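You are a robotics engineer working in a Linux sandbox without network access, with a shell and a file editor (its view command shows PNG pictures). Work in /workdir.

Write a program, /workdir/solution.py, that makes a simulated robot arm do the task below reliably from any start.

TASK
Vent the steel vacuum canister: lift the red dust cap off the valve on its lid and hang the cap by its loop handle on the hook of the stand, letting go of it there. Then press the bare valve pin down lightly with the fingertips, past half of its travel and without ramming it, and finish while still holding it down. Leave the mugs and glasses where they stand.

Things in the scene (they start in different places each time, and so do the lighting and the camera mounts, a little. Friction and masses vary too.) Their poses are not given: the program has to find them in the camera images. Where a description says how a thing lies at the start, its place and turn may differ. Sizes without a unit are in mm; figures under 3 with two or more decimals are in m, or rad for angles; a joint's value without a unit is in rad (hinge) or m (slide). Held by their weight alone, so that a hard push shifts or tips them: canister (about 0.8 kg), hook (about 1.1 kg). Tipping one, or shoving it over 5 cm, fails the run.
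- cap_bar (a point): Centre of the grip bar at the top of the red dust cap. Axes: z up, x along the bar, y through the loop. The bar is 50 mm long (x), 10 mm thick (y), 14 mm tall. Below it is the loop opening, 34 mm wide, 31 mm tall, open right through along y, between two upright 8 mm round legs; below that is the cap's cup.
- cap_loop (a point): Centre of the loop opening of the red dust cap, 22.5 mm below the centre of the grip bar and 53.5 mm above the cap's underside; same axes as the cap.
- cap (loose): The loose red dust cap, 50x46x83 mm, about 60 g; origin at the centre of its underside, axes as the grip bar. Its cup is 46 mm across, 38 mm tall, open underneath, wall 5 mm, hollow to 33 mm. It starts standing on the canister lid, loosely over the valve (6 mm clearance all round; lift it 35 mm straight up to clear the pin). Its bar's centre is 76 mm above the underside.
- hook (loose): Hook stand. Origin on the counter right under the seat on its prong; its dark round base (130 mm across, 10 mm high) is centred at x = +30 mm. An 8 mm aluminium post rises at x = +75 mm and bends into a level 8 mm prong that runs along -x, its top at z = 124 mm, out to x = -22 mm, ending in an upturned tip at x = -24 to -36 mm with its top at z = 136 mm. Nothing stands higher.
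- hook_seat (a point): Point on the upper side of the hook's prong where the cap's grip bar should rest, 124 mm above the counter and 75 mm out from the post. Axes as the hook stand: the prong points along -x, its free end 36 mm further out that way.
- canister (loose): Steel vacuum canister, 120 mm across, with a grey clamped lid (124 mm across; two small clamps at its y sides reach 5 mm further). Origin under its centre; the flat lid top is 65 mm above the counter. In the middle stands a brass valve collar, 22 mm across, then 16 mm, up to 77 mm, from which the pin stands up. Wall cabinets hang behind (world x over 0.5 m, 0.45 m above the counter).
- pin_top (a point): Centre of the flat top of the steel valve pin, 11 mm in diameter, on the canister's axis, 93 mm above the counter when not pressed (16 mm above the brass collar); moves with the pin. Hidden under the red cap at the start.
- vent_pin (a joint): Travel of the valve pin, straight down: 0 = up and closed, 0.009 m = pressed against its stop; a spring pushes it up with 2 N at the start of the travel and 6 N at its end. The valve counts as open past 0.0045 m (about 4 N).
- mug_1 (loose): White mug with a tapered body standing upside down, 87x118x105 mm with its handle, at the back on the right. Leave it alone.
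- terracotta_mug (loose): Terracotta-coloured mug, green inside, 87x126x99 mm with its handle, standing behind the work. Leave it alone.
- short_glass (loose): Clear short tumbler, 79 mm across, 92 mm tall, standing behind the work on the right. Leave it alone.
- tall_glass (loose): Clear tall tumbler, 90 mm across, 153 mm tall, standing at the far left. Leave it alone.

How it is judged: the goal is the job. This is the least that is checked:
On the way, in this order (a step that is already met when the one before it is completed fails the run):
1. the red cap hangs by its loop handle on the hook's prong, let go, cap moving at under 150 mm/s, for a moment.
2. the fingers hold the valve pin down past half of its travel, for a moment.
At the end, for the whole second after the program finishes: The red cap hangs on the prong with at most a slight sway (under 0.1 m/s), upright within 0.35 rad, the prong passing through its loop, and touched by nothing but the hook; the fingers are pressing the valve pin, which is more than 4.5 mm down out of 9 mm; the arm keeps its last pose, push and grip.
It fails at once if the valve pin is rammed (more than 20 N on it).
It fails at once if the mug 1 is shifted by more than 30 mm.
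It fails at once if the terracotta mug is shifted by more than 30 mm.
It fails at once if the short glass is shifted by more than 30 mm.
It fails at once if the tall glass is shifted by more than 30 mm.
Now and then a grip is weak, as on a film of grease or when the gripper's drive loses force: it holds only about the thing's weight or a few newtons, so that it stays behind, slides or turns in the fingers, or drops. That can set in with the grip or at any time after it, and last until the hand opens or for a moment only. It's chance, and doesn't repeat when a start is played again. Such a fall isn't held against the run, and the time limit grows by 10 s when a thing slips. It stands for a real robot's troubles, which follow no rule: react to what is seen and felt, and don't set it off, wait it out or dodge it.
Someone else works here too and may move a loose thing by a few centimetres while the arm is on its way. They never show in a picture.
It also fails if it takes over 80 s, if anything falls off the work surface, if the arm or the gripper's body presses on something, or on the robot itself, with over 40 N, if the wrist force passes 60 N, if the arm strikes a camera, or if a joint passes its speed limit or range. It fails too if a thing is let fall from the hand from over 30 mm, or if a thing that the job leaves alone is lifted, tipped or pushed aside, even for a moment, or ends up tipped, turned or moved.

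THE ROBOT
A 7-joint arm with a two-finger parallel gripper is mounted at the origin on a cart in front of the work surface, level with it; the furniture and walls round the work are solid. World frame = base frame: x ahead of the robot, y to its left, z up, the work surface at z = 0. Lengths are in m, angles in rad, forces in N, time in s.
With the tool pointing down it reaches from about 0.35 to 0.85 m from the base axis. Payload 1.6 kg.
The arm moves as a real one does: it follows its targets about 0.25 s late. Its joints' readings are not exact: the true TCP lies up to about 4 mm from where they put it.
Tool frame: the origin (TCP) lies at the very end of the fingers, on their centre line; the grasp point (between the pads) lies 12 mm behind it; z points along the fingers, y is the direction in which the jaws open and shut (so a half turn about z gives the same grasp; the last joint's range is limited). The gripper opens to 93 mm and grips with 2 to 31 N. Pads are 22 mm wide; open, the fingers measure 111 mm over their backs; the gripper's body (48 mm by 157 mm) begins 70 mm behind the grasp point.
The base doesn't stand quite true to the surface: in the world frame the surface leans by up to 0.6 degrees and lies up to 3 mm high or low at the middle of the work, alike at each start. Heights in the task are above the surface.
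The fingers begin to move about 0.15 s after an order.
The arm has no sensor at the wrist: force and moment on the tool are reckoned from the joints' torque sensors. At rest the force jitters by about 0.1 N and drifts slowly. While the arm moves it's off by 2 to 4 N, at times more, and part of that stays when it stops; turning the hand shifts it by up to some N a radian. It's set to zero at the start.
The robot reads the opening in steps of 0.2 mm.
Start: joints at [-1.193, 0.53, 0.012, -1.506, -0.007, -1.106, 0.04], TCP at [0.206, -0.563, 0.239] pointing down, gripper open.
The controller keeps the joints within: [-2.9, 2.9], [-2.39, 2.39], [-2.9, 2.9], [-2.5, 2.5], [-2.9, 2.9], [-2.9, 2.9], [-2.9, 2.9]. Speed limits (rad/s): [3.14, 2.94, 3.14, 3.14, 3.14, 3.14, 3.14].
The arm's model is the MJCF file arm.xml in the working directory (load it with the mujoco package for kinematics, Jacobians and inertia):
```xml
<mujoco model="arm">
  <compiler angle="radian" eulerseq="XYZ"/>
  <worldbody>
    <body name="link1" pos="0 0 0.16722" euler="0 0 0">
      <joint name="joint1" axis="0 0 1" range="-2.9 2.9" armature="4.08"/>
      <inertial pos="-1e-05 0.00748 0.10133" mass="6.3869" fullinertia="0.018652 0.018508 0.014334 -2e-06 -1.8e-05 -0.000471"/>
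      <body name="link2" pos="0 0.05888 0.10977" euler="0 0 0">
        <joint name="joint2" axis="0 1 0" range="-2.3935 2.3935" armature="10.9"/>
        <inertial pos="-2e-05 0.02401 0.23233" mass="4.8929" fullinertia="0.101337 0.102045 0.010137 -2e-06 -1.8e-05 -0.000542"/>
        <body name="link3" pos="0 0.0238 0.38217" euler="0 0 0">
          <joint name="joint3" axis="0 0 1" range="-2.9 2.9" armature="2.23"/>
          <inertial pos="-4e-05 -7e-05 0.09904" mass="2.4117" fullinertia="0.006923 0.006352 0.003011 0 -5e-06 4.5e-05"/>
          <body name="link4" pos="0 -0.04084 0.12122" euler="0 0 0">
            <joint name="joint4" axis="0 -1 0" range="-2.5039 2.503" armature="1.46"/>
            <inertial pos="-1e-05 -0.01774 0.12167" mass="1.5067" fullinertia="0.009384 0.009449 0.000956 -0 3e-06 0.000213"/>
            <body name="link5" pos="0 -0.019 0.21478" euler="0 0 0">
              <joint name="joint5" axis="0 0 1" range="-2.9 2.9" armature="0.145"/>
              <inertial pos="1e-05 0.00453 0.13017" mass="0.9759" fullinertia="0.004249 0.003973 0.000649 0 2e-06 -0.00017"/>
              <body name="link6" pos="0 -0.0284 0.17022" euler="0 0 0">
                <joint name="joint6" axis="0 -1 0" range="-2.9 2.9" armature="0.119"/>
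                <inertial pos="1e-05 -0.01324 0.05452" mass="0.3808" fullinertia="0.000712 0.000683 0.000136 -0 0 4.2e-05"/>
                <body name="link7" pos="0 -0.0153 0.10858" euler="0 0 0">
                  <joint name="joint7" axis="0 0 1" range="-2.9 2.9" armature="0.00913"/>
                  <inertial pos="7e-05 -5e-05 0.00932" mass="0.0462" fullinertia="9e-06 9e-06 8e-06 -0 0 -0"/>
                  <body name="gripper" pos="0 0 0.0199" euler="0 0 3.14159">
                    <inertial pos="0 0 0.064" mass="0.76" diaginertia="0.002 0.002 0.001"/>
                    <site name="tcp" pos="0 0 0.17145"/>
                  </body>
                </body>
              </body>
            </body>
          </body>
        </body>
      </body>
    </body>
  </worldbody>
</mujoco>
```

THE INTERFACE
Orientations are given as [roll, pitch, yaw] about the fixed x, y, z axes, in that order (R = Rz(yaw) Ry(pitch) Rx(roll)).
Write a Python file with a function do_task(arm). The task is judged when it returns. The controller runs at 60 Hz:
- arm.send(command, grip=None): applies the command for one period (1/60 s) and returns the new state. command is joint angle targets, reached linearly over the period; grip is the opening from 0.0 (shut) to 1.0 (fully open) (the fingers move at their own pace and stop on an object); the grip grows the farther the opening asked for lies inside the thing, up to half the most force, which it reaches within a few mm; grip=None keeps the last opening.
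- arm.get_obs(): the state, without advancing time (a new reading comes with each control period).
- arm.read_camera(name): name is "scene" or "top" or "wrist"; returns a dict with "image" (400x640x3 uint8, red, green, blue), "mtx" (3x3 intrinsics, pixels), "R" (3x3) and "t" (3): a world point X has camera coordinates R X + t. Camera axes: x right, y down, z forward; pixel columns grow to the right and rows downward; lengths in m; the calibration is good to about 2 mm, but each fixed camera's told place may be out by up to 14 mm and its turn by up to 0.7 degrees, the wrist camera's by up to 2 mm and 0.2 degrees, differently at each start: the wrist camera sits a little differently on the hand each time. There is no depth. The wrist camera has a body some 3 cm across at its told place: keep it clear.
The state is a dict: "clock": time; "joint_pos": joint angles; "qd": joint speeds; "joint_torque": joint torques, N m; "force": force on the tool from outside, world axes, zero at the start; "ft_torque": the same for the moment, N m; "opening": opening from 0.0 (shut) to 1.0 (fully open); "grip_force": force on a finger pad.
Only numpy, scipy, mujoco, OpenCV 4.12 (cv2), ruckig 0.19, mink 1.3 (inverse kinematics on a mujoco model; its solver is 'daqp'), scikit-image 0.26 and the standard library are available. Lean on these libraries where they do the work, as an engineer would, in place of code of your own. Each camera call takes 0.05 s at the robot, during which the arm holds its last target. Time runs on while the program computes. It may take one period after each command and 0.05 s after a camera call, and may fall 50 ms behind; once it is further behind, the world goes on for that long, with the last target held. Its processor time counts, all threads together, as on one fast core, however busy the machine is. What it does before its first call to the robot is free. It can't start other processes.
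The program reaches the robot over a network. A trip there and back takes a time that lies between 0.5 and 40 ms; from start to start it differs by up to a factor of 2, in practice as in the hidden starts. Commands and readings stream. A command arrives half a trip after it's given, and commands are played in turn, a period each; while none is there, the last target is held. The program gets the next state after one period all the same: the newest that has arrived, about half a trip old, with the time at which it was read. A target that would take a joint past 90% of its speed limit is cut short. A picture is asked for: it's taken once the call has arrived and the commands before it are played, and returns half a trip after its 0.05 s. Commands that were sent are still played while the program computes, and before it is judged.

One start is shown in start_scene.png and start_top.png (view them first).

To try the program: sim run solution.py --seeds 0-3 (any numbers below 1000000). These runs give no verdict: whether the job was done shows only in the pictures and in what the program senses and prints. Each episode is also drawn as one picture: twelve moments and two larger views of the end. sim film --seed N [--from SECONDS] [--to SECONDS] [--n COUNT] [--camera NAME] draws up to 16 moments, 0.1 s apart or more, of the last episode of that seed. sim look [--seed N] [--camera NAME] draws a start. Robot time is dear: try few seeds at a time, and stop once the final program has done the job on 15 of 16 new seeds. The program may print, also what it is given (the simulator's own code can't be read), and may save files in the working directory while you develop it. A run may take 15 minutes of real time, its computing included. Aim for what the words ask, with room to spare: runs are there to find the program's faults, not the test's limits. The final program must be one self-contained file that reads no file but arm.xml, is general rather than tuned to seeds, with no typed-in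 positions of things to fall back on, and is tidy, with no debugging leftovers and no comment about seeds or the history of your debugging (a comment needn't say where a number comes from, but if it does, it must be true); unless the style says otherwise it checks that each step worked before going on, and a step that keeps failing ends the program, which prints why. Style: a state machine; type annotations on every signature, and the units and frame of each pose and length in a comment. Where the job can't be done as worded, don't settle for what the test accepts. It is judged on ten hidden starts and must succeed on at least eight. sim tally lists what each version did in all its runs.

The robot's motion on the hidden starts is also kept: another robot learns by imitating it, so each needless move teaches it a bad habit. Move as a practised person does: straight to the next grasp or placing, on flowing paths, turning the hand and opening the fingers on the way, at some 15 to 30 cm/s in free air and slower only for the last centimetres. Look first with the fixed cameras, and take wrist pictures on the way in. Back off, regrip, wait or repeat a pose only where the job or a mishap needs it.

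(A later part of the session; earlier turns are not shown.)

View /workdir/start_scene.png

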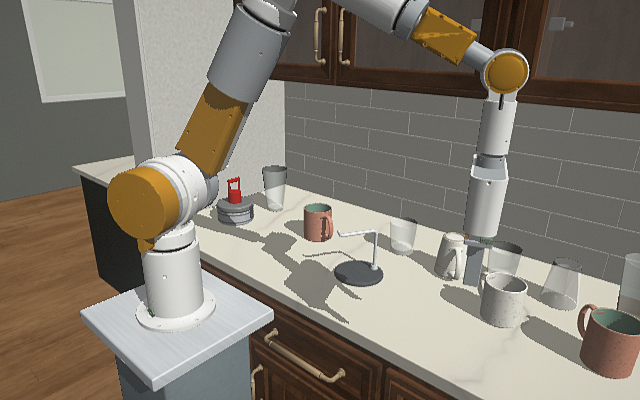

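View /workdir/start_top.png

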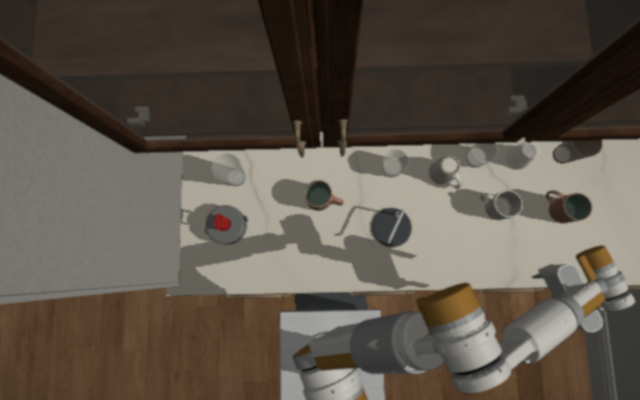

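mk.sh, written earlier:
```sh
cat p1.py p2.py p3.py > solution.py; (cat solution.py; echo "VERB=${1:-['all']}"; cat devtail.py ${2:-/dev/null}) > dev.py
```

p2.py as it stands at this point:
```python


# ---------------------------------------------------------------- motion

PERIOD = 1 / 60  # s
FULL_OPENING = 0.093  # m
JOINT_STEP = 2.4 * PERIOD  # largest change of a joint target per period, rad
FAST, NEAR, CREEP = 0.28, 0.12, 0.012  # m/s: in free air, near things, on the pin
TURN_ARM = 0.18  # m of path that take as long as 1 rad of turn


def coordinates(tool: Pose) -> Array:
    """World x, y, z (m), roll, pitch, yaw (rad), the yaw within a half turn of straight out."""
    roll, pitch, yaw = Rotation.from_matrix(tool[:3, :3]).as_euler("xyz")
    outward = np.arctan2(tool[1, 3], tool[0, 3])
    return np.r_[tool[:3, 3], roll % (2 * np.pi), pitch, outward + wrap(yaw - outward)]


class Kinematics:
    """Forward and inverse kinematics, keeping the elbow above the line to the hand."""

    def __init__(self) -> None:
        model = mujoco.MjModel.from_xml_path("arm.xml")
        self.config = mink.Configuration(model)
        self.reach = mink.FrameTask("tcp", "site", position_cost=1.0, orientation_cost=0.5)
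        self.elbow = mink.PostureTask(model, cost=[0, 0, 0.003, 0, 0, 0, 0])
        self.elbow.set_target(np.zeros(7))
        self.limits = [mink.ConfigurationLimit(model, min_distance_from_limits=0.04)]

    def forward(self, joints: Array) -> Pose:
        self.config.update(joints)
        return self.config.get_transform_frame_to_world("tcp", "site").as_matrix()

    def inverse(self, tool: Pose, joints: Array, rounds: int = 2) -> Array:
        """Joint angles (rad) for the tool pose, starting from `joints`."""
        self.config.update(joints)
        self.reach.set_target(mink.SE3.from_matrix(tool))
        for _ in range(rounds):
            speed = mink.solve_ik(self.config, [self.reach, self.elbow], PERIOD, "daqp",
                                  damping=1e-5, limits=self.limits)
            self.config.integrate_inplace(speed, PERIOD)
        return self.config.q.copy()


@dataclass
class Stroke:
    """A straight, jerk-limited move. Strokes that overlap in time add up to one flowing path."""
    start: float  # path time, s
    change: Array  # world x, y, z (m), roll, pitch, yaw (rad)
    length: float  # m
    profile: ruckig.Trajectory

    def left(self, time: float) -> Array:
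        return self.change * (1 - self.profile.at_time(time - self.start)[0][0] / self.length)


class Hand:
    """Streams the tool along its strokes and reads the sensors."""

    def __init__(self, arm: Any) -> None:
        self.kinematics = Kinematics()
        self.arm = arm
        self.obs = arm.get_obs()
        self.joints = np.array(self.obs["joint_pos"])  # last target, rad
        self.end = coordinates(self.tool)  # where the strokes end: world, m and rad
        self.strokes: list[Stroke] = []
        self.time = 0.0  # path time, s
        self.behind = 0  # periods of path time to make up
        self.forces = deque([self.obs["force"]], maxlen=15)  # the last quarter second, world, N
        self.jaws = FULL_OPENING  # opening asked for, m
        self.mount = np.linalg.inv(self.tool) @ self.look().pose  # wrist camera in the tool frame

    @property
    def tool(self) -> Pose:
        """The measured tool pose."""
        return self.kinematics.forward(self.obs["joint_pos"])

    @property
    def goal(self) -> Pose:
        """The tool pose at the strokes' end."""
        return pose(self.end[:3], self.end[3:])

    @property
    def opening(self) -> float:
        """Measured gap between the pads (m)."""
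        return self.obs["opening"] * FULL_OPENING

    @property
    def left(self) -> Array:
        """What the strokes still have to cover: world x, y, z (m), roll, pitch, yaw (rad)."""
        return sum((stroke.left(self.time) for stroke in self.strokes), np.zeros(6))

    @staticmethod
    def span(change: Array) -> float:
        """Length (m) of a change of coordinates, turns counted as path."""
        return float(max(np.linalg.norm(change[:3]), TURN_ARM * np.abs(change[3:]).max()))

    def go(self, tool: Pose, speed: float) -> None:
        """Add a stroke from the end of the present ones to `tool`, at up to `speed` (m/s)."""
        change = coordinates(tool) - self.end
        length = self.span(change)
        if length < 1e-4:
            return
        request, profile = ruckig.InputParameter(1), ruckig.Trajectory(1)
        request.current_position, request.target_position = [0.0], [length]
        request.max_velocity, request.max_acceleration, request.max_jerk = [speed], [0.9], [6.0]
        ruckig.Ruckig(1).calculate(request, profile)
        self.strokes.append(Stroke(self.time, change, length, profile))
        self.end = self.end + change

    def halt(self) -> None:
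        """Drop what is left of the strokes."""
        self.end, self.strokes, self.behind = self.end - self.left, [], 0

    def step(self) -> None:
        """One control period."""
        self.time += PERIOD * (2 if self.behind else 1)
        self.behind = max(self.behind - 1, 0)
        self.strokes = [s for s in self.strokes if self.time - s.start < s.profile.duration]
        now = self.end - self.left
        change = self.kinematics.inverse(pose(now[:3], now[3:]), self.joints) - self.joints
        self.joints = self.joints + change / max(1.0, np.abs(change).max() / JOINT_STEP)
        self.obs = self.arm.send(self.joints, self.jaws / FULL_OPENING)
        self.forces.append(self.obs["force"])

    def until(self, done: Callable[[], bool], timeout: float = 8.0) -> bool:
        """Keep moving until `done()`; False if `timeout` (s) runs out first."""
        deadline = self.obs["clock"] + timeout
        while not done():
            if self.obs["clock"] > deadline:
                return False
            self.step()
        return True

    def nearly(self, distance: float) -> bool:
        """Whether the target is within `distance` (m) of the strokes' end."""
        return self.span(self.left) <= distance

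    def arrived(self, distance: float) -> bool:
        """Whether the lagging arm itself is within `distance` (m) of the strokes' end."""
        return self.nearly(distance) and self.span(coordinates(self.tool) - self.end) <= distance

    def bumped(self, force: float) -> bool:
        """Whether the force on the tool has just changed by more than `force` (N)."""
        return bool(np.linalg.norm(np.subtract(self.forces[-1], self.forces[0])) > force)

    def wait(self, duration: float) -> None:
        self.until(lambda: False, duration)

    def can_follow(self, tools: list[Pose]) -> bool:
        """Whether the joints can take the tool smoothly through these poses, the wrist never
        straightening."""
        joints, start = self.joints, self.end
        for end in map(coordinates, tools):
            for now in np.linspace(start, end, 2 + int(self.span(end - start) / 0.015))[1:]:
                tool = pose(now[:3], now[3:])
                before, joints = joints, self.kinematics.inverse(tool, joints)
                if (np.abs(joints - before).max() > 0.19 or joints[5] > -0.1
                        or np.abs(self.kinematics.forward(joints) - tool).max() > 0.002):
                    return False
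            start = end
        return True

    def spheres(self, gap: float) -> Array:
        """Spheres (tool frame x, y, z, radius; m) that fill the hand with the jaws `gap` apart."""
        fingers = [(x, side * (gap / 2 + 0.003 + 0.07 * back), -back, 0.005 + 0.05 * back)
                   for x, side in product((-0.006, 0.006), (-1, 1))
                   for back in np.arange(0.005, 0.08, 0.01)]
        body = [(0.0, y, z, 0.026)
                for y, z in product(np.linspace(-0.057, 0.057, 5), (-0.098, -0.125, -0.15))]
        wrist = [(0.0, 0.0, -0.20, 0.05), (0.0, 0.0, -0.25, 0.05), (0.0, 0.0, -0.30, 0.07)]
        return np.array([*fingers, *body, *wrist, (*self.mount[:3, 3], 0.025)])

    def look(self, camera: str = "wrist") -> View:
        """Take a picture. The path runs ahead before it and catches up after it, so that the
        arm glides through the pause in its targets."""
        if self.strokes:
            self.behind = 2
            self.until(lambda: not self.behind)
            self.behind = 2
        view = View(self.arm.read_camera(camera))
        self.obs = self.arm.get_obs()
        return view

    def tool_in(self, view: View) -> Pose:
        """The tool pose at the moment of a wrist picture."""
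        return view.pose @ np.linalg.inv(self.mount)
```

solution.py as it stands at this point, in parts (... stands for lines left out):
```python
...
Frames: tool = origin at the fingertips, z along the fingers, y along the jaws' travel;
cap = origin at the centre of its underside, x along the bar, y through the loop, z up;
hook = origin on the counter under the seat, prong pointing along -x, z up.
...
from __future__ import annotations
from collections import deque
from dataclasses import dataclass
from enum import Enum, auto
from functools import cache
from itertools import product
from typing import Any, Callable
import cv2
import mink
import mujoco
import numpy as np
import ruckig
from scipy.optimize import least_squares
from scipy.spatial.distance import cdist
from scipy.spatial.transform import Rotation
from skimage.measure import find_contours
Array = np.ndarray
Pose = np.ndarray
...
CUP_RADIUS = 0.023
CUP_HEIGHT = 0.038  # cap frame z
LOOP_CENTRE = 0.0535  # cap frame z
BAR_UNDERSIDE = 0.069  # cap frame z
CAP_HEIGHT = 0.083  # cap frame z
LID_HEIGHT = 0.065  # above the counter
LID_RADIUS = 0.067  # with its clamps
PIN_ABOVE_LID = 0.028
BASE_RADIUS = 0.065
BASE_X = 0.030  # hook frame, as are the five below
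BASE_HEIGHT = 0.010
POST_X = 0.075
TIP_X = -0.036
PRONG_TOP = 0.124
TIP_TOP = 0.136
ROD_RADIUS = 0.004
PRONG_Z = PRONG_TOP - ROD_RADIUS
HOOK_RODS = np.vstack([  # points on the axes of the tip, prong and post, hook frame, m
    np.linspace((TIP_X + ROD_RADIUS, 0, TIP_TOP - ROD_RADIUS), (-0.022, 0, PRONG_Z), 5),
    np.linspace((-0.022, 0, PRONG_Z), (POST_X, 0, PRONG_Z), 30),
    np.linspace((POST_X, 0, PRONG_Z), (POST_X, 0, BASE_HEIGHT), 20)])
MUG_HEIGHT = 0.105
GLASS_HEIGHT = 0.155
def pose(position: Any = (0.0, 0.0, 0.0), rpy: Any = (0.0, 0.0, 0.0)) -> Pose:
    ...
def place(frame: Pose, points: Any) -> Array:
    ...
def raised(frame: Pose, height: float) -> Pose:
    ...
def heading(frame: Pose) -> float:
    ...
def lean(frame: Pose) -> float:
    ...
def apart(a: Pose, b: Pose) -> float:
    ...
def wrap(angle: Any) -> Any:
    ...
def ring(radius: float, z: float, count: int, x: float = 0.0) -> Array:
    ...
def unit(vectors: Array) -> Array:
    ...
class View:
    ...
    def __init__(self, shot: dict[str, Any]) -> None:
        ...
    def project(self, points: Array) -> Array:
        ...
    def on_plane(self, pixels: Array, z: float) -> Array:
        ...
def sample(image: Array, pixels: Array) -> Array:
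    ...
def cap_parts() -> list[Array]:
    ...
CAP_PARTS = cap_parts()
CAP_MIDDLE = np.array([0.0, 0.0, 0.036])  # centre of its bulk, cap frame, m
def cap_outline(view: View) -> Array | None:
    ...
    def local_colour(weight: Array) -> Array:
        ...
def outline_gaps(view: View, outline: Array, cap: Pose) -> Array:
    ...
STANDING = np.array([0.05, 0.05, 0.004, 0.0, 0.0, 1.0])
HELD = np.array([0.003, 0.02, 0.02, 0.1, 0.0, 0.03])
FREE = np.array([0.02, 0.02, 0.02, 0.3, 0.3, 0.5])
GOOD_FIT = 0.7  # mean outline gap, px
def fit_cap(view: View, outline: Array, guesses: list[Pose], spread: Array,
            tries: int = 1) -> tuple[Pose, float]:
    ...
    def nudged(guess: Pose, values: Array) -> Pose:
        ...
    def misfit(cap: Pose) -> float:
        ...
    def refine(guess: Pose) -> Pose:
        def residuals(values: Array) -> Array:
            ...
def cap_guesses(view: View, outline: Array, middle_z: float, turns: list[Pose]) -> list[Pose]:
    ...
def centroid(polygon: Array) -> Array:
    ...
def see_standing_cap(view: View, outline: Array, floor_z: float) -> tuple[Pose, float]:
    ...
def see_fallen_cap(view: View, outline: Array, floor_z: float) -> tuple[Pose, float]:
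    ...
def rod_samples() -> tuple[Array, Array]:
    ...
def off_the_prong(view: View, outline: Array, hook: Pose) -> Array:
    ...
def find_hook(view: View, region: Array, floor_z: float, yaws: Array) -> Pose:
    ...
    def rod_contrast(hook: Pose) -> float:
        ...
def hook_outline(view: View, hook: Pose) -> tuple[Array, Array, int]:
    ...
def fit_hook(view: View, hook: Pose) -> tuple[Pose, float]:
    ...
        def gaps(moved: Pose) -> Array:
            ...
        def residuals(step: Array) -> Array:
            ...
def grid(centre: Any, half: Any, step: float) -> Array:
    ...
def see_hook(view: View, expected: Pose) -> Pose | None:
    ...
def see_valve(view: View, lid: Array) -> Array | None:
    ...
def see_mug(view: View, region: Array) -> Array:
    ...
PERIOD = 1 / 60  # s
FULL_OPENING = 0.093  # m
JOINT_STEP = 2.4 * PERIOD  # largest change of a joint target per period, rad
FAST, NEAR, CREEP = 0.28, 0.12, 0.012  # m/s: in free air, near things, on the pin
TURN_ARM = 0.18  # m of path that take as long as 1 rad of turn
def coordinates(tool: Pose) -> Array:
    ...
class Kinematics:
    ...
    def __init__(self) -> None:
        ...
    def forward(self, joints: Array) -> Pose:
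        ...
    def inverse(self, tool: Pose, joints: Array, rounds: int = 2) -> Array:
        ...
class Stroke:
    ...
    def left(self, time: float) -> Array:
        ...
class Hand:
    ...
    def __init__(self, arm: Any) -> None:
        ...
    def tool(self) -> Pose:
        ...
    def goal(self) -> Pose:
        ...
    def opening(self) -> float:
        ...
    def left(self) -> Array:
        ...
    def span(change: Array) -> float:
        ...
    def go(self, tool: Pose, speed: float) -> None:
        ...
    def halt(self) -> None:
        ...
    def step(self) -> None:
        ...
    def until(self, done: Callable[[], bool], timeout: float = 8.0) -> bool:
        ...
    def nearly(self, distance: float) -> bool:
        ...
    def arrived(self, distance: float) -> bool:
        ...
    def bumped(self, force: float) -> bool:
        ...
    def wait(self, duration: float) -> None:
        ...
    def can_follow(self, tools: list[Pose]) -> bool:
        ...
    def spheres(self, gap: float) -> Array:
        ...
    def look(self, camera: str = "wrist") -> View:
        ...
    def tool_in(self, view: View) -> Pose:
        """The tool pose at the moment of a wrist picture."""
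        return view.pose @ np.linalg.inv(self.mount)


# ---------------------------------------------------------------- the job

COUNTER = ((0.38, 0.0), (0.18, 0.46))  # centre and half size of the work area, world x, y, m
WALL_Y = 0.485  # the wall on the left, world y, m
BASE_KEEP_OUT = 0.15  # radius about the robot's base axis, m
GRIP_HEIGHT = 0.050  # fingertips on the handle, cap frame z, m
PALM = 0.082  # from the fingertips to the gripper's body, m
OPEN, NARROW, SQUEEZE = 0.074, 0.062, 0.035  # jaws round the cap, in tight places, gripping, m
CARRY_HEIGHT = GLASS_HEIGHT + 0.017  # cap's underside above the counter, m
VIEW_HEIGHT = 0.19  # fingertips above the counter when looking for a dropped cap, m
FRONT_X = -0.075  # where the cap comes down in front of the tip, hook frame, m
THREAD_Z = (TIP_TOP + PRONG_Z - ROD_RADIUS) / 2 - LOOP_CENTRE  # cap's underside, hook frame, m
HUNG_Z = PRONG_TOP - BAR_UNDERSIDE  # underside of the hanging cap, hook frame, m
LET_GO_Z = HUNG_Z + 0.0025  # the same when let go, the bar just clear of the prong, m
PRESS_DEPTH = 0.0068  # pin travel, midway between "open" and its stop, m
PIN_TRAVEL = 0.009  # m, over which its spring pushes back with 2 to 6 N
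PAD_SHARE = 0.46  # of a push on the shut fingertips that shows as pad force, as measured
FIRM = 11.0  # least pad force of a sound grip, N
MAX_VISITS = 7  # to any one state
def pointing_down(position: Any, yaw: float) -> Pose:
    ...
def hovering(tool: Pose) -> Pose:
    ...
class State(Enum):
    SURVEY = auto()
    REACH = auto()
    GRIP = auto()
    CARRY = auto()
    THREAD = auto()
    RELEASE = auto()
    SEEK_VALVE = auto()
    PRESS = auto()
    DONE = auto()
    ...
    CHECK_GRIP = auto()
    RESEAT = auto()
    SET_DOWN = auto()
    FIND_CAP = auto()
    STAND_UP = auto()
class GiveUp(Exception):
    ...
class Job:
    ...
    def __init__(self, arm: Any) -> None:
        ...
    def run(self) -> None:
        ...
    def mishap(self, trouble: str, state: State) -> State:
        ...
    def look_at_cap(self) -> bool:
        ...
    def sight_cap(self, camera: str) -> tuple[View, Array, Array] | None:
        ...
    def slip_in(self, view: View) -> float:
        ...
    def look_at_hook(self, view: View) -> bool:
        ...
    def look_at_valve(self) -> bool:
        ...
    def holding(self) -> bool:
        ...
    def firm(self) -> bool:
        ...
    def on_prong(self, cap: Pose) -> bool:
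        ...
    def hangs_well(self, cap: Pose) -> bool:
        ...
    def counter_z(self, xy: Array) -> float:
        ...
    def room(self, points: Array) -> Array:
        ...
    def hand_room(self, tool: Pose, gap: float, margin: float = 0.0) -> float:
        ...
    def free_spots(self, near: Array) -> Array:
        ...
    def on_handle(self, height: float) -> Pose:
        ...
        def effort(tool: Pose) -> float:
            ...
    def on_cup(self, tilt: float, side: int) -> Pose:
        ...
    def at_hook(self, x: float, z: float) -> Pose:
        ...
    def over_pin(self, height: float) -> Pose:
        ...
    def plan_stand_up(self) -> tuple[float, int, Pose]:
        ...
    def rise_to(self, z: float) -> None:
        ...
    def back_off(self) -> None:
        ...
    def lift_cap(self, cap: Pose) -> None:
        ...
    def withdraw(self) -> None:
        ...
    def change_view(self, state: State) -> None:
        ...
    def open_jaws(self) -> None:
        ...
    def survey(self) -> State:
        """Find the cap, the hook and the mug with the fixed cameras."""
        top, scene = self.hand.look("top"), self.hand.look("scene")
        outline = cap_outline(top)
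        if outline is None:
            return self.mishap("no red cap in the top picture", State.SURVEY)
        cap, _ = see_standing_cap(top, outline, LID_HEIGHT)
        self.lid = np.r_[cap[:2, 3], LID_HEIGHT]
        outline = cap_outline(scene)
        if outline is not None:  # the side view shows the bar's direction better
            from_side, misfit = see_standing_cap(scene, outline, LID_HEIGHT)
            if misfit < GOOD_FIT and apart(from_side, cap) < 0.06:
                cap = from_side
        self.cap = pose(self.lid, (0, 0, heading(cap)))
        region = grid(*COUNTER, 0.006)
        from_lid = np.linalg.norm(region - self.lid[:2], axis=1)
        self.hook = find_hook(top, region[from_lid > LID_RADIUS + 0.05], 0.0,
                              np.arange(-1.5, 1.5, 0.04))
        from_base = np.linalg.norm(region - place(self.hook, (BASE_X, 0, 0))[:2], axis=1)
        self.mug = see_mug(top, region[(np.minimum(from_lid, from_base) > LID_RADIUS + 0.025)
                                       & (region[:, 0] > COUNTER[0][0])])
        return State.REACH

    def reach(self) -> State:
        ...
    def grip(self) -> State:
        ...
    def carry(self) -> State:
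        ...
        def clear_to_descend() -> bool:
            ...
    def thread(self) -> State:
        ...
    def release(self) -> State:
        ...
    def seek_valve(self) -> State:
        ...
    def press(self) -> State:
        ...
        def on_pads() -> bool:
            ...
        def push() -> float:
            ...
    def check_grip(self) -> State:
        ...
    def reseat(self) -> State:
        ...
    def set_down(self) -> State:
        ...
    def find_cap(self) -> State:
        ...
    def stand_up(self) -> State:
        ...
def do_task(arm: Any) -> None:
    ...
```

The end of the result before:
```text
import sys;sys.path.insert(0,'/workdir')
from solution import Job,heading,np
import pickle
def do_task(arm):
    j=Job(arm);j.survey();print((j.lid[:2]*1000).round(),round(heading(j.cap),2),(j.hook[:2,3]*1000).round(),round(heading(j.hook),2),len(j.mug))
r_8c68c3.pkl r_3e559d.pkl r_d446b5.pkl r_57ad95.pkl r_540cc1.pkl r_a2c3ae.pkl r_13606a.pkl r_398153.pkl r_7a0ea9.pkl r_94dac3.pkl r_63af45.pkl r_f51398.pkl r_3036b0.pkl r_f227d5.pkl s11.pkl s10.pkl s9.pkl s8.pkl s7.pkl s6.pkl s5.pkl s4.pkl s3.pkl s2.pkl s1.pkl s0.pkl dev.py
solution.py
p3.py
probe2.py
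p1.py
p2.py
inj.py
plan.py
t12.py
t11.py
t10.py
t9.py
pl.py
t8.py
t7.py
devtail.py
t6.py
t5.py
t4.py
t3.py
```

```bash
cd /workdir && python - <<'E'
s=open('p2.py').read()
s=s.replace('''TURN_ARM = 0.18  # m of path that take as long as 1 rad of turn
''','''TURN_ARM = 0.18  # m of path that take as long as 1 rad of turn
WRIST, WRIST_RADIUS = 0.30, 0.035  # from the fingertips to the wrist joint, and its size, m
CABINET_X, CABINET_Z = 0.50, 0.45  # lower front edge of the wall cabinets, world, m
''')
s=s.replace('''class Kinematics:
''','''def off_cabinets(tool: Pose) -> Pose:
    """The pose, tipped about the fingertips if the wrist would be up among the cabinets."""
    x, _, z = place(tool, (0.0, 0.0, -WRIST))
    tip = max(x + WRIST_RADIUS - CABINET_X, 0.0) / WRIST if z > CABINET_Z else 0.0
    return pose(tool[:3, 3], (0.0, -tip, 0.0)) @ pose(-tool[:3, 3]) @ tool


class Kinematics:
''')
s=s.replace("change = coordinates(tool) - self.end\n        length","change = coordinates(off_cabinets(tool)) - self.end\n        length")
s=s.replace("(0.0, 0.0, -0.30, 0.07)]","(0.0, 0.0, -WRIST, 0.07)]")
open('p2.py','w').write(s)
E
sh mk.sh; time sim look --seed 300 --camera top; python -c "
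import cv2,glob,os
f=max(glob.glob('pics/look*'),key=os.path.getmtime);print(f,cv2.imread(f).shape)"; time python t9.py | tail -5
```

```text
picture: /workdir/pics/look_66.png
pics/look_66.png (400, 640, 3)
    [ 0.35 -0.01] -1.8 [((-0.3, 1), [0.32, 0.17], 1.57), ((0.65, 1), [0.32, 0.11], 0.15)] 0.6
    [ 0.25 -0.14] 3.3 [((-0.3, 1), [0.38, 0.17], 1.57), ((0.65, 1), [0.32, 0.11], 0.15)] 0.7
    [ 0.28 -0.21] -2.0 [((0.65, 1), [0.38, 0.08], 0.15)] 0.6
    [ 0.23 -0.03] -0.2 [((0.65, -1), [0.32, -0.1], 0.15)] 1.4
81 84

real	0m5.699s
user	0m0.052s
sys	0m0.014s

real	0m59.426s
user	0m59.046s
sys	0m0.337s
```

```bash
cd /workdir && mkdir -p lk && for s in $(seq 300 359); do f=$(sim look --seed $s --camera top | sed 's/picture: //'); cp $f lk/$s.png; done
cat > t13.py <<'E'
from solution import *
import pickle,glob
log,pics=pickle.load(open('dat/r_8c68c3.pkl','rb'))
c=[p[1] for p in pics if p[0]=='top'][0];tiles=[]
for f in sorted(glob.glob('lk/*.png')):
    im=cv2.imread(f);top=View({**c,'image':im[:,:,::-1]})
    cap,_=see_standing_cap(top,cap_outline(top),LID_HEIGHT)
    region=grid(*COUNTER,0.006);fl=np.linalg.norm(region-cap[:2,3],axis=1)
    h=find_hook(top,region[fl>LID_RADIUS+.05],0,np.arange(-1.5,1.5,.04))
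    print(f[3:6],(cap[:2,3]*1000).round(),(h[:2,3]*1000).round(),round(heading(h),2))
    p=top.project(place(h,np.array([(FRONT_X,0,.1),(TIP_X,0,.13)])))
    cv2.circle(im,tuple(p[0].astype(int)),9,(255,0,0),1);cv2.circle(im,tuple(p[1].astype(int)),2,(0,160,0),-1)
    t=im[140:310,130:530].copy();cv2.putText(t,f[3:6],(0,12),0,.5,(0,255,255));tiles.append(t)
for k in (0,1): cv2.imwrite(f'b{k}.png',np.vstack([np.hstack(tiles[k*30+i*5:k*30+i*5+5]) for i in range(6)]))
E
python t13.py | paste - - -
```

```text
203 [505. 178.] [ 443. -108.] -0.02	205 [484. 315.] [ 440. -175.] -0.42	208 [499. 172.] [ 532. -117.] 0.54
213 [ 441. -165.] [479. 312.] -0.46	300 [ 387. -335.] [407. 328.] 0.26	301 [ 385. -354.] [345. 247.] -0.5
302 [ 470. -215.] [468. 198.] 0.26	303 [ 459. -170.] [356. 290.] 0.42	304 [464. 248.] [ 342. -283.] -0.54
305 [ 441. -142.] [491. 232.] 0.02	306 [ 469. -219.] [409. 162.] -0.58	307 [381. 270.] [ 327. -315.] 0.46
308 [ 365. -282.] [493. 265.] 0.34	309 [494. 209.] [ 336. -317.] -0.26	310 [328. 392.] [ 336. -273.] 0.26
311 [476. 186.] [ 414. -203.] -0.5	312 [425. 163.] [ 436. -191.] 0.18	313 [481. 207.] [ 451. -175.] 0.22
314 [ 449. -275.] [407. 296.] -0.26	315 [336. 381.] [ 389. -213.] 0.3	316 [430. 285.] [ 351. -279.] 0.5
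317 [ 412. -314.] [414. 306.] -0.22	318 [366. 259.] [ 425. -275.] 0.02	319 [ 508. -286.] [439. 190.] 0.26
320 [ 431. -155.] [338. 257.] 0.42	321 [ 510. -234.] [385. 250.] -0.38	322 [ 400. -207.] [419. 297.] -0.02
323 [ 495. -322.] [481. 181.] 0.58	324 [ 461. -309.] [423. 196.] 0.42	325 [387. 329.] [ 473. -268.] -0.1
326 [332. 278.] [ 384. -322.] 0.14	327 [428. 141.] [ 407. -147.] 0.22	328 [470. 208.] [ 432. -318.] 0.5
329 [ 304. -321.] [402. 317.] 0.54	330 [519. 325.] [ 350. -379.] -0.42	331 [ 429. -137.] [317. 342.] 0.26
332 [439. 252.] [ 408. -289.] -0.38	333 [ 418. -162.] [401. 242.] 0.1	334 [387. 210.] [ 351. -358.] 0.58
335 [ 353. -319.] [328. 279.] -0.1	336 [ 403. -182.] [441. 218.] -0.54	337 [ 379. -347.] [494. 172.] 0.46
338 [ 408. -196.] [411. 379.] -0.5	339 [ 411. -191.] [432. 352.] 0.06	340 [465. 337.] [ 489. -164.] -0.5
341 [ 450. -195.] [420. 212.] 0.54	342 [464. 122.] [ 454. -233.] -0.54	343 [365. 253.] [ 390. -177.] -0.38
344 [409. 329.] [ 404. -268.] -0.34	345 [ 370. -238.] [435. 328.] 0.3	346 [447. 238.] [ 404. -197.] 0.54
347 [466. 270.] [ 455. -145.] -0.42	348 [ 430. -315.] [318. 297.] 0.46	349 [445. 141.] [ 404. -215.] 0.46
350 [ 459. -263.] [363. 278.] -0.58	351 [515. 229.] [ 408. -178.] 0.3	352 [ 411. -303.] [413. 257.] 0.22
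353 [431. 300.] [ 357. -315.] 0.5	354 [ 453. -164.] [381. 286.] 0.22	355 [403. 319.] [ 429. -374.] -0.5
356 [ 446. -245.] [411. 296.] -0.46	357 [ 433. -175.] [427. 333.] -0.34	358 [424. 276.] [ 434. -274.] 0.1
359 [391. 220.] [ 410. -177.] -0.02
```

View /workdir/b0.png

View /workdir/b1.png

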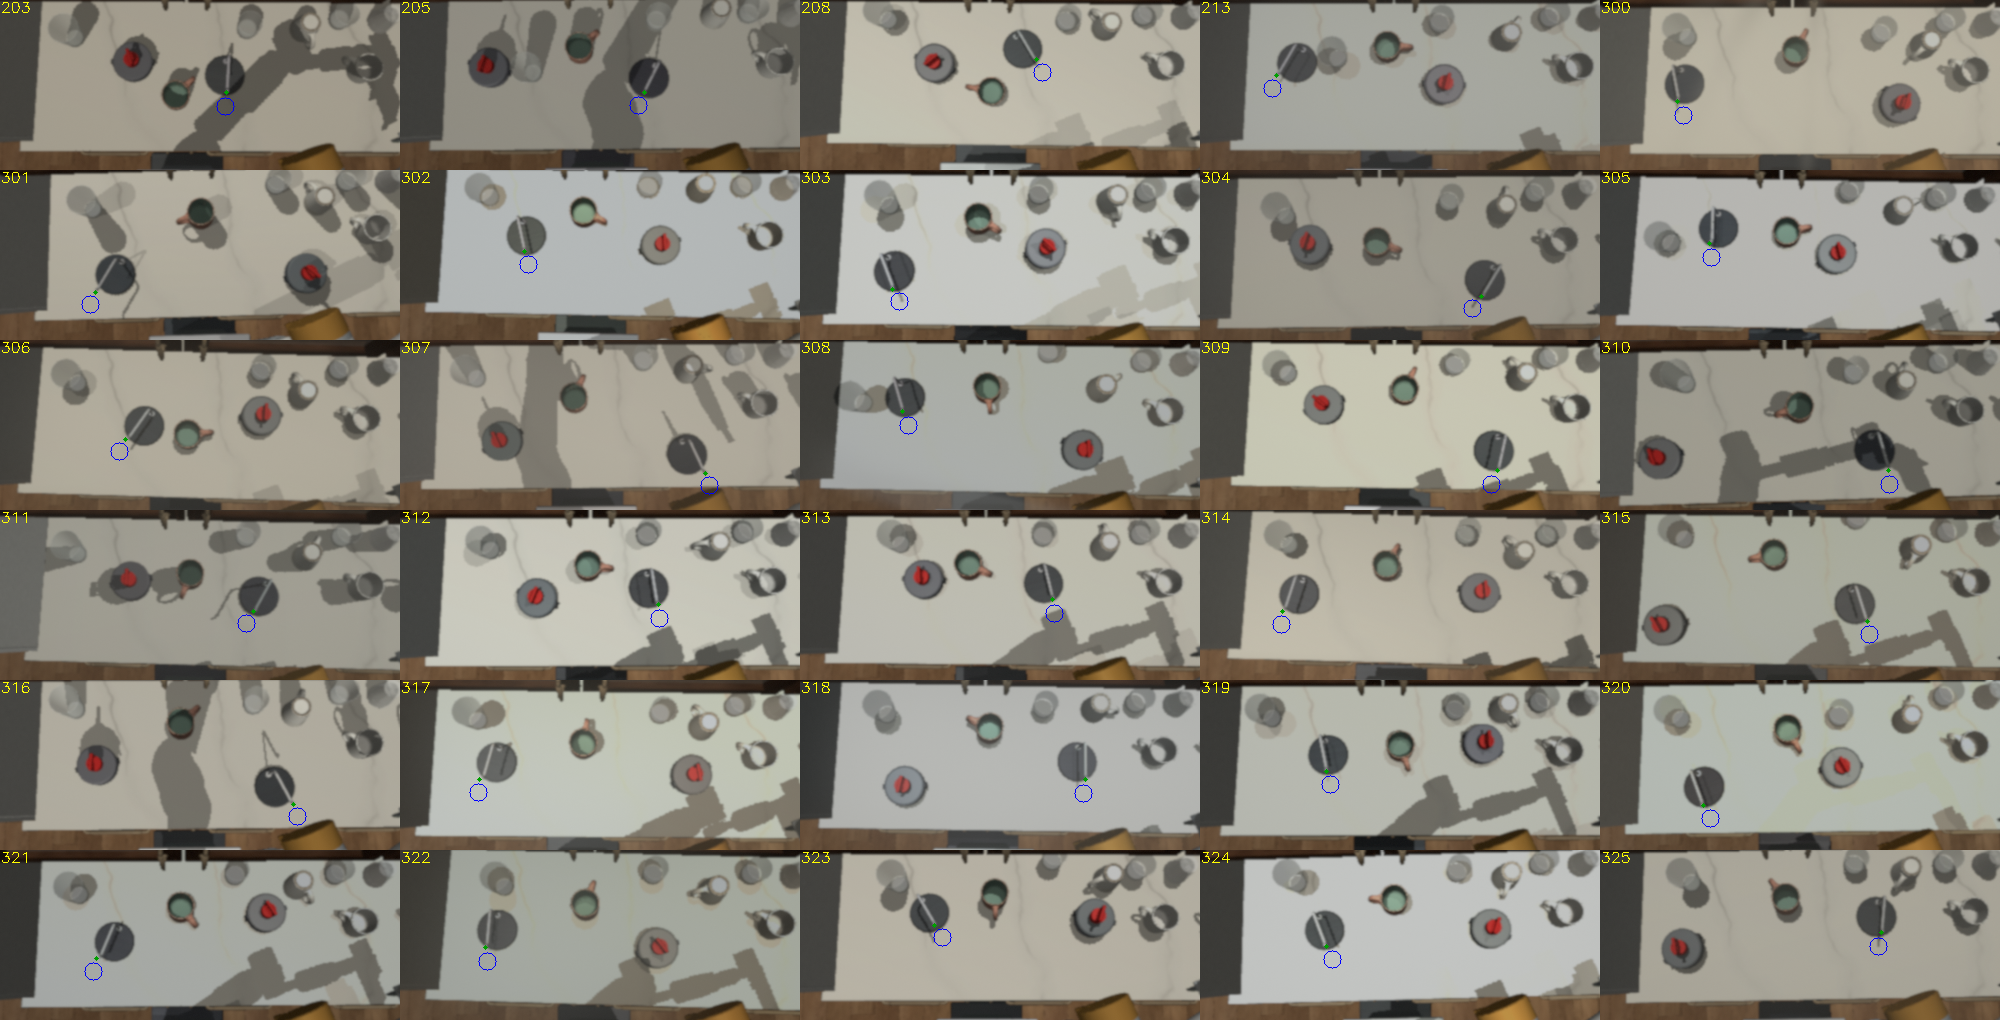

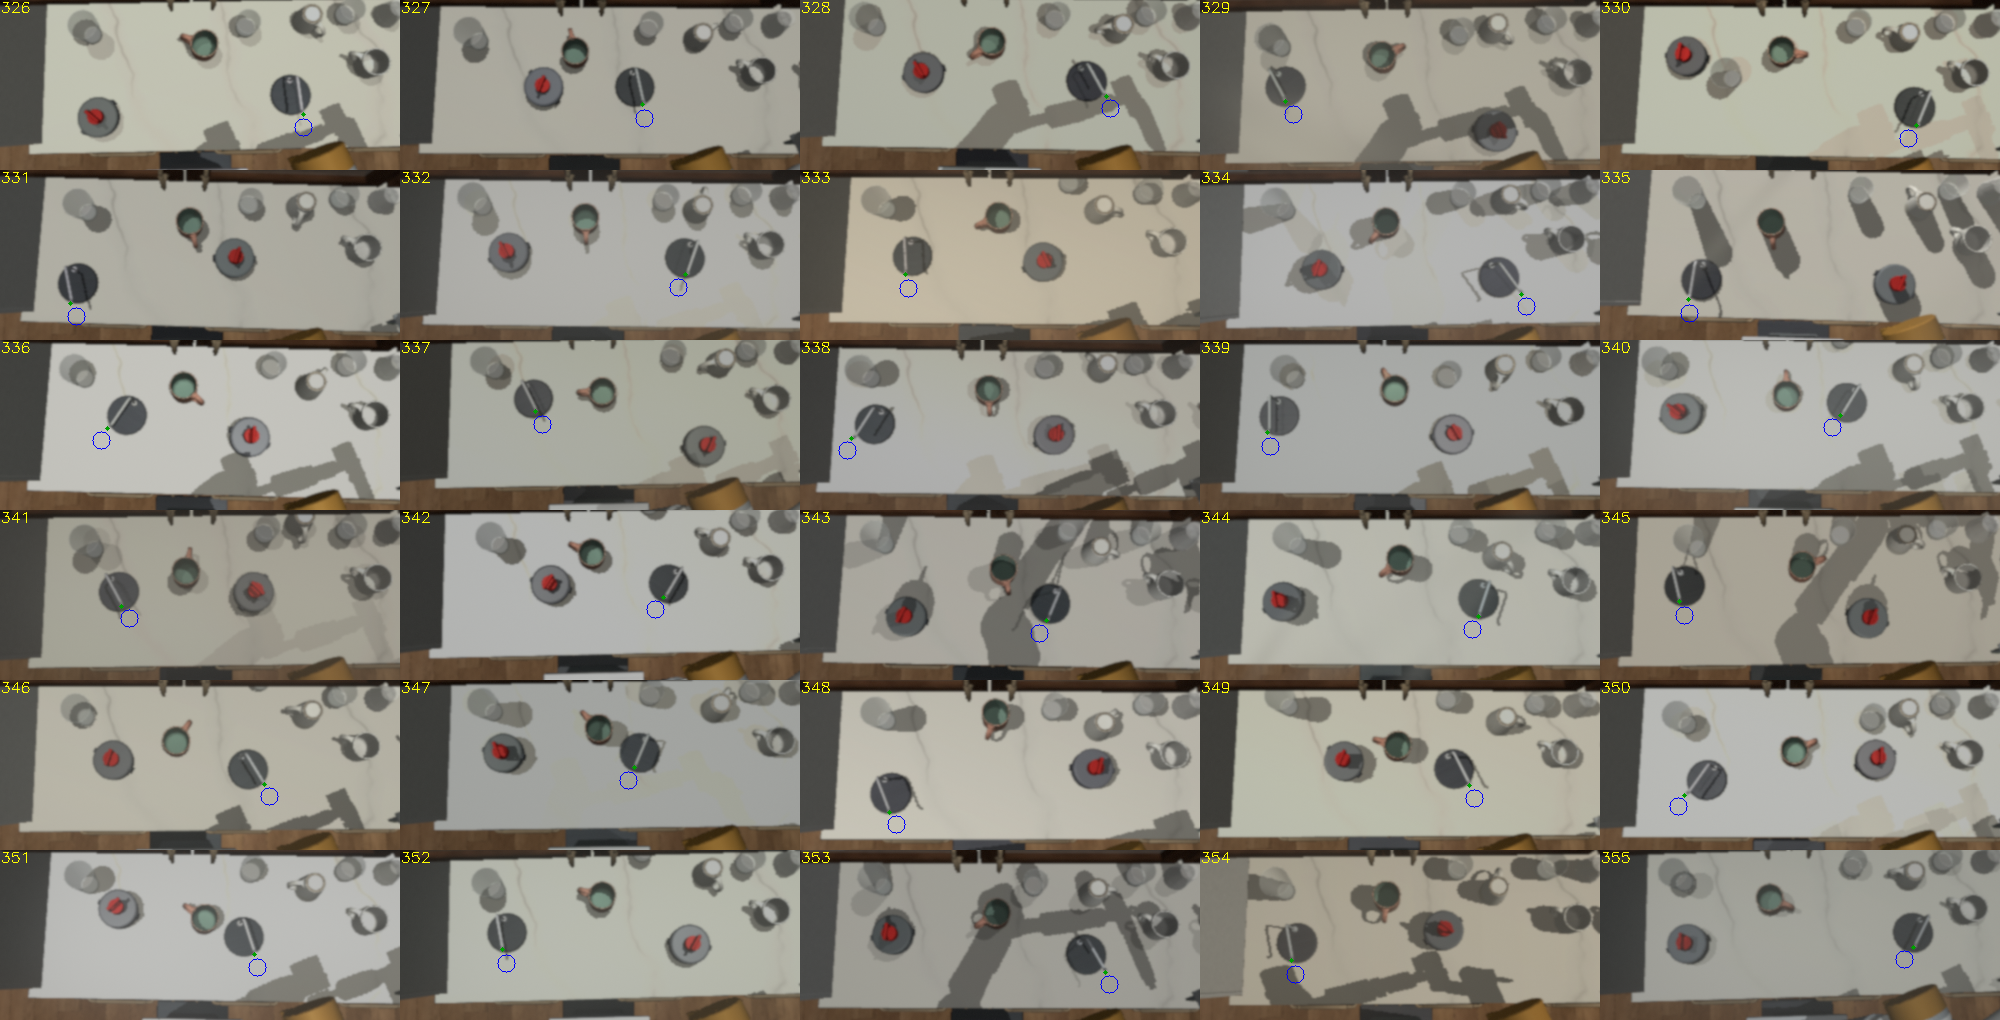

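```bash
cd /workdir && python - <<'E'
s=open('p2.py').read()
old=s[s.index("def off_cabinets"):s.index("class Kinematics:")]
new='''def off_furniture(tool: Pose) -> Pose:
    """The pose, tipped about the fingertips as far as needed to keep the gripper's body off the
    wall and the wrist out from among the cabinets."""
    corners = place(tool, list(product((-0.024, 0.024), (-0.079, 0.079), (-PALM,))))
    roll = np.clip((corners[:, 1].max() + 0.008 - WALL_Y) / PALM, 0.0, 0.25)
    x, _, z = place(tool, (0.0, 0.0, -WRIST))
    pitch = min(CABINET_X - WRIST_RADIUS - x, 0.0) / WRIST if z > CABINET_Z else 0.0
    return pose(tool[:3, 3], (roll, pitch, 0.0)) @ pose(-tool[:3, 3]) @ tool


'''
s=s.replace(old,new).replace("off_cabinets(tool)","off_furniture(tool)")
s=s.replace("WRIST, WRIST_RADIUS =","PALM = 0.082  # from the fingertips to the gripper's body, m\nWRIST, WRIST_RADIUS =")
s=s.replace("wall cabinets, world, m\n","wall cabinets, world, m\nWALL_Y = 0.485  # the wall on the left, world, m\n")
open('p2.py','w').write(s)
s=open('p3.py').read()
s=s.replace("WALL_Y = 0.485  # the wall on the left, world y, m\n","").replace("PALM = 0.082  # from the fingertips to the gripper's body, m\n","")
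s=s.replace('''        self.mug = see_mug(top, region[(np.minimum(from_lid, from_base) > LID_RADIUS + 0.025)
                                       & (region[:, 0] > COUNTER[0][0])])
''','''        behind_edge = region[:, 0] > COUNTER[0][0] - COUNTER[1][0] + 0.1  # the floor is brown too
        self.mug = see_mug(top, region[(np.minimum(from_lid, from_base) > LID_RADIUS + 0.025)
                                       & behind_edge])
''')
open('p3.py','w').write(s)
E
sh mk.sh "['reach','carry','thread']"; awk 'length>100' solution.py
cat > t14.py <<'E'
from solution import *
import pickle,glob
log,pics=pickle.load(open('dat/r_8c68c3.pkl','rb'))
c=[p[1] for p in pics if p[0]=='top'][0];tiles=[]
for f in sorted(glob.glob('lk/*.png'))[:30]:
    im=cv2.imread(f);top=View({**c,'image':im[:,:,::-1]})
    cap,_=see_standing_cap(top,cap_outline(top),LID_HEIGHT)
    region=grid(*COUNTER,0.006);fl=np.linalg.norm(region-cap[:2,3],axis=1)
    m=see_mug(top,region[(fl>.092)&(region[:,0]>.3)])
    for p in top.project(np.c_[m,np.full(len(m),.084)]): cv2.circle(im,tuple(p.astype(int)),1,(255,0,0),-1)
    t=im[140:310,130:530].copy();cv2.putText(t,f[3:6],(0,12),0,.5,(0,255,255));tiles.append(t)
cv2.imwrite(f'b0.png',np.vstack([np.hstack(tiles[i*5:i*5+5]) for i in range(6)]))
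E
python t14.py; sim run dev.py --seeds 205,338,310,208
```

View /workdir/b0.png

```text
seed 205: ran (17.32 s, 0.17 s of it while the program computed)
  peaks (forces smoothed over 0.04 s; joint_speed as a share of its limit): {'wrist_N': 4.89, 'joint_speed': 0.25}; upsets: ['hook was moved 21 mm at 8.7 s']
  printed:
    id a61c55
    4.76 reach end tool [462.7 337.  129.2] cap [462.3 336.9  64.1] 2.840/0.000 held [0. 0. 0.] 0.000/0.000 hook [ 404.1 -155.7    0. ] -0.460/0.000 lid [462.3 336.9  64.1] pad 0.0
    8.25 carry end tool [ 337.2 -114.7  223.7] cap [462.3 336.9  64.1] 2.840/0.000 held [-0.5 -0.4 50.2] -1.568/3.137 hook [ 404.3 -153.8    2.1] -0.498/0.000 lid [462.3 336.9  64.1] pad 15.5
    9.0 s: the hook has moved; going to THREAD
    9.00 thread end tool [ 338.5 -118.7  170. ] cap [462.3 336.9  64.1] 2.840/0.000 held [-0.5 -0.4 50. ] -1.566/3.136 hook [ 402.1 -175.2    1.8] -0.495/0.000 lid [462.3 336.9  64.1] pad 15.5
    10.72 thread end tool [ 402.9 -175.7  112.6] cap [462.3 336.9  64.1] 2.840/0.000 held [-0.2 -0.4 50.2] -1.565/3.139 hook [ 403.2 -174.7    2.4] -0.496/0.000 lid [462.3 336.9  64.1] pad 15.5
    Cap hung; holding the pin 6.6 mm down with 5.1 N
seed 338: ran (15.57 s, 0.15 s of it while the program computed)
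  peaks (forces smoothed over 0.04 s; joint_speed as a share of its limit): {'wrist_N': 6.76, 'joint_speed': 0.3}
  printed:
    id 4cccff
    2.86 reach end tool [ 399.6 -214.1  132.5] cap [ 397.1 -217.    67.3] -0.089/0.000 held [0. 0. 0.] 0.000/0.000 hook [401.7 346.4   0. ] -0.500/0.000 lid [ 397.1 -217.    67.3] pad 0.0
    6.53 carry end tool [336.8 373.3 220.8] cap [ 397.1 -217.    67.3] -0.089/0.000 held [-0.3  0.7 51. ] -1.572/3.136 hook [396.7 376.2  -6.4] -0.525/0.000 lid [ 397.1 -217.    67.3] pad 15.5
    8.82 thread end tool [397.9 371.9 108.5] cap [ 397.1 -217.    67.3] -0.089/0.000 held [ 0.   0.7 51. ] -1.575/3.133 hook [397.8 371.1  -2.5] -0.531/0.000 lid [ 397.1 -217.    67.3] pad 15.5
    Cap hung; holding the pin 6.6 mm down with 5.1 N
seed 310: ran (17.89 s, 0.17 s of it while the program computed)
  peaks (forces smoothed over 0.04 s; joint_speed as a share of its limit): {'wrist_N': 5.9, 'joint_speed': 0.48}
  printed:
    id 35068e
    4.83 reach end tool [345.  396.1 129.4] cap [344.9 392.3  63.8] 0.374/0.000 held [0. 0. 0.] 0.000/0.000 hook [ 335.7 -280.5    0. ] 0.220/0.000 lid [344.9 392.3  63.8] pad 0.0
    8.53 carry end tool [ 273.9 -209.7  222.8] cap [344.9 392.3  63.8] 0.374/0.000 held [ 0.2  0.5 50.5] -1.562/3.136 hook [ 330.5 -277.9    4.7] 0.193/0.000 lid [344.9 392.3  63.8] pad 15.5
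    10.82 thread end tool [ 331.  -277.3  113.1] cap [344.9 392.3  63.8] 0.374/0.000 held [ 0.5  0.5 51. ] -1.566/3.131 hook [ 330.9 -276.4    2.5] 0.211/0.000 lid [344.9 392.3  63.8] pad 15.5
    Cap hung; holding the pin 6.6 mm down with 5.0 N
seed 208: ran (15.0 s, 0.12 s of it while the program computed)
  peaks (forces smoothed over 0.04 s; joint_speed as a share of its limit): {'wrist_N': 5.19, 'joint_speed': 0.23}
  printed:
    id 18b838
    4.28 reach end tool [465.8 182.9 130.9] cap [465.3 183.7  65.9] 2.260/0.000 held [0. 0. 0.] 0.000/0.000 hook [ 490.3 -117.4    0. ] 0.540/0.000 lid [465.3 183.7  65.9] pad 0.0
    6.88 carry end tool [ 431.7 -108.9  223.8] cap [465.3 183.7  65.9] 2.260/0.000 held [-0.7  1.5 50.7] -1.565/3.133 hook [ 496.6 -115.4    2.8] 0.529/0.000 lid [465.3 183.7  65.9] pad 15.5
    9.07 thread end tool [ 496.9 -115.   112.9] cap [465.3 183.7  65.9] 2.260/0.000 held [-0.6  1.5 50.7] -1.565/3.134 hook [ 497.1 -115.     2.1] 0.526/0.000 lid [465.3 183.7  65.9] pad 15.5
    Cap hung; holding the pin 6.6 mm down with 5.1 N
seed 205 drawn, picture: /workdir/pics/film_90_205.png
seed 208 drawn, picture: /workdir/pics/film_90_208.png
seed 310 drawn, picture: /workdir/pics/film_90_310.png
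seed 338 drawn, picture: /workdir/pics/film_90_338.png
4 run
```

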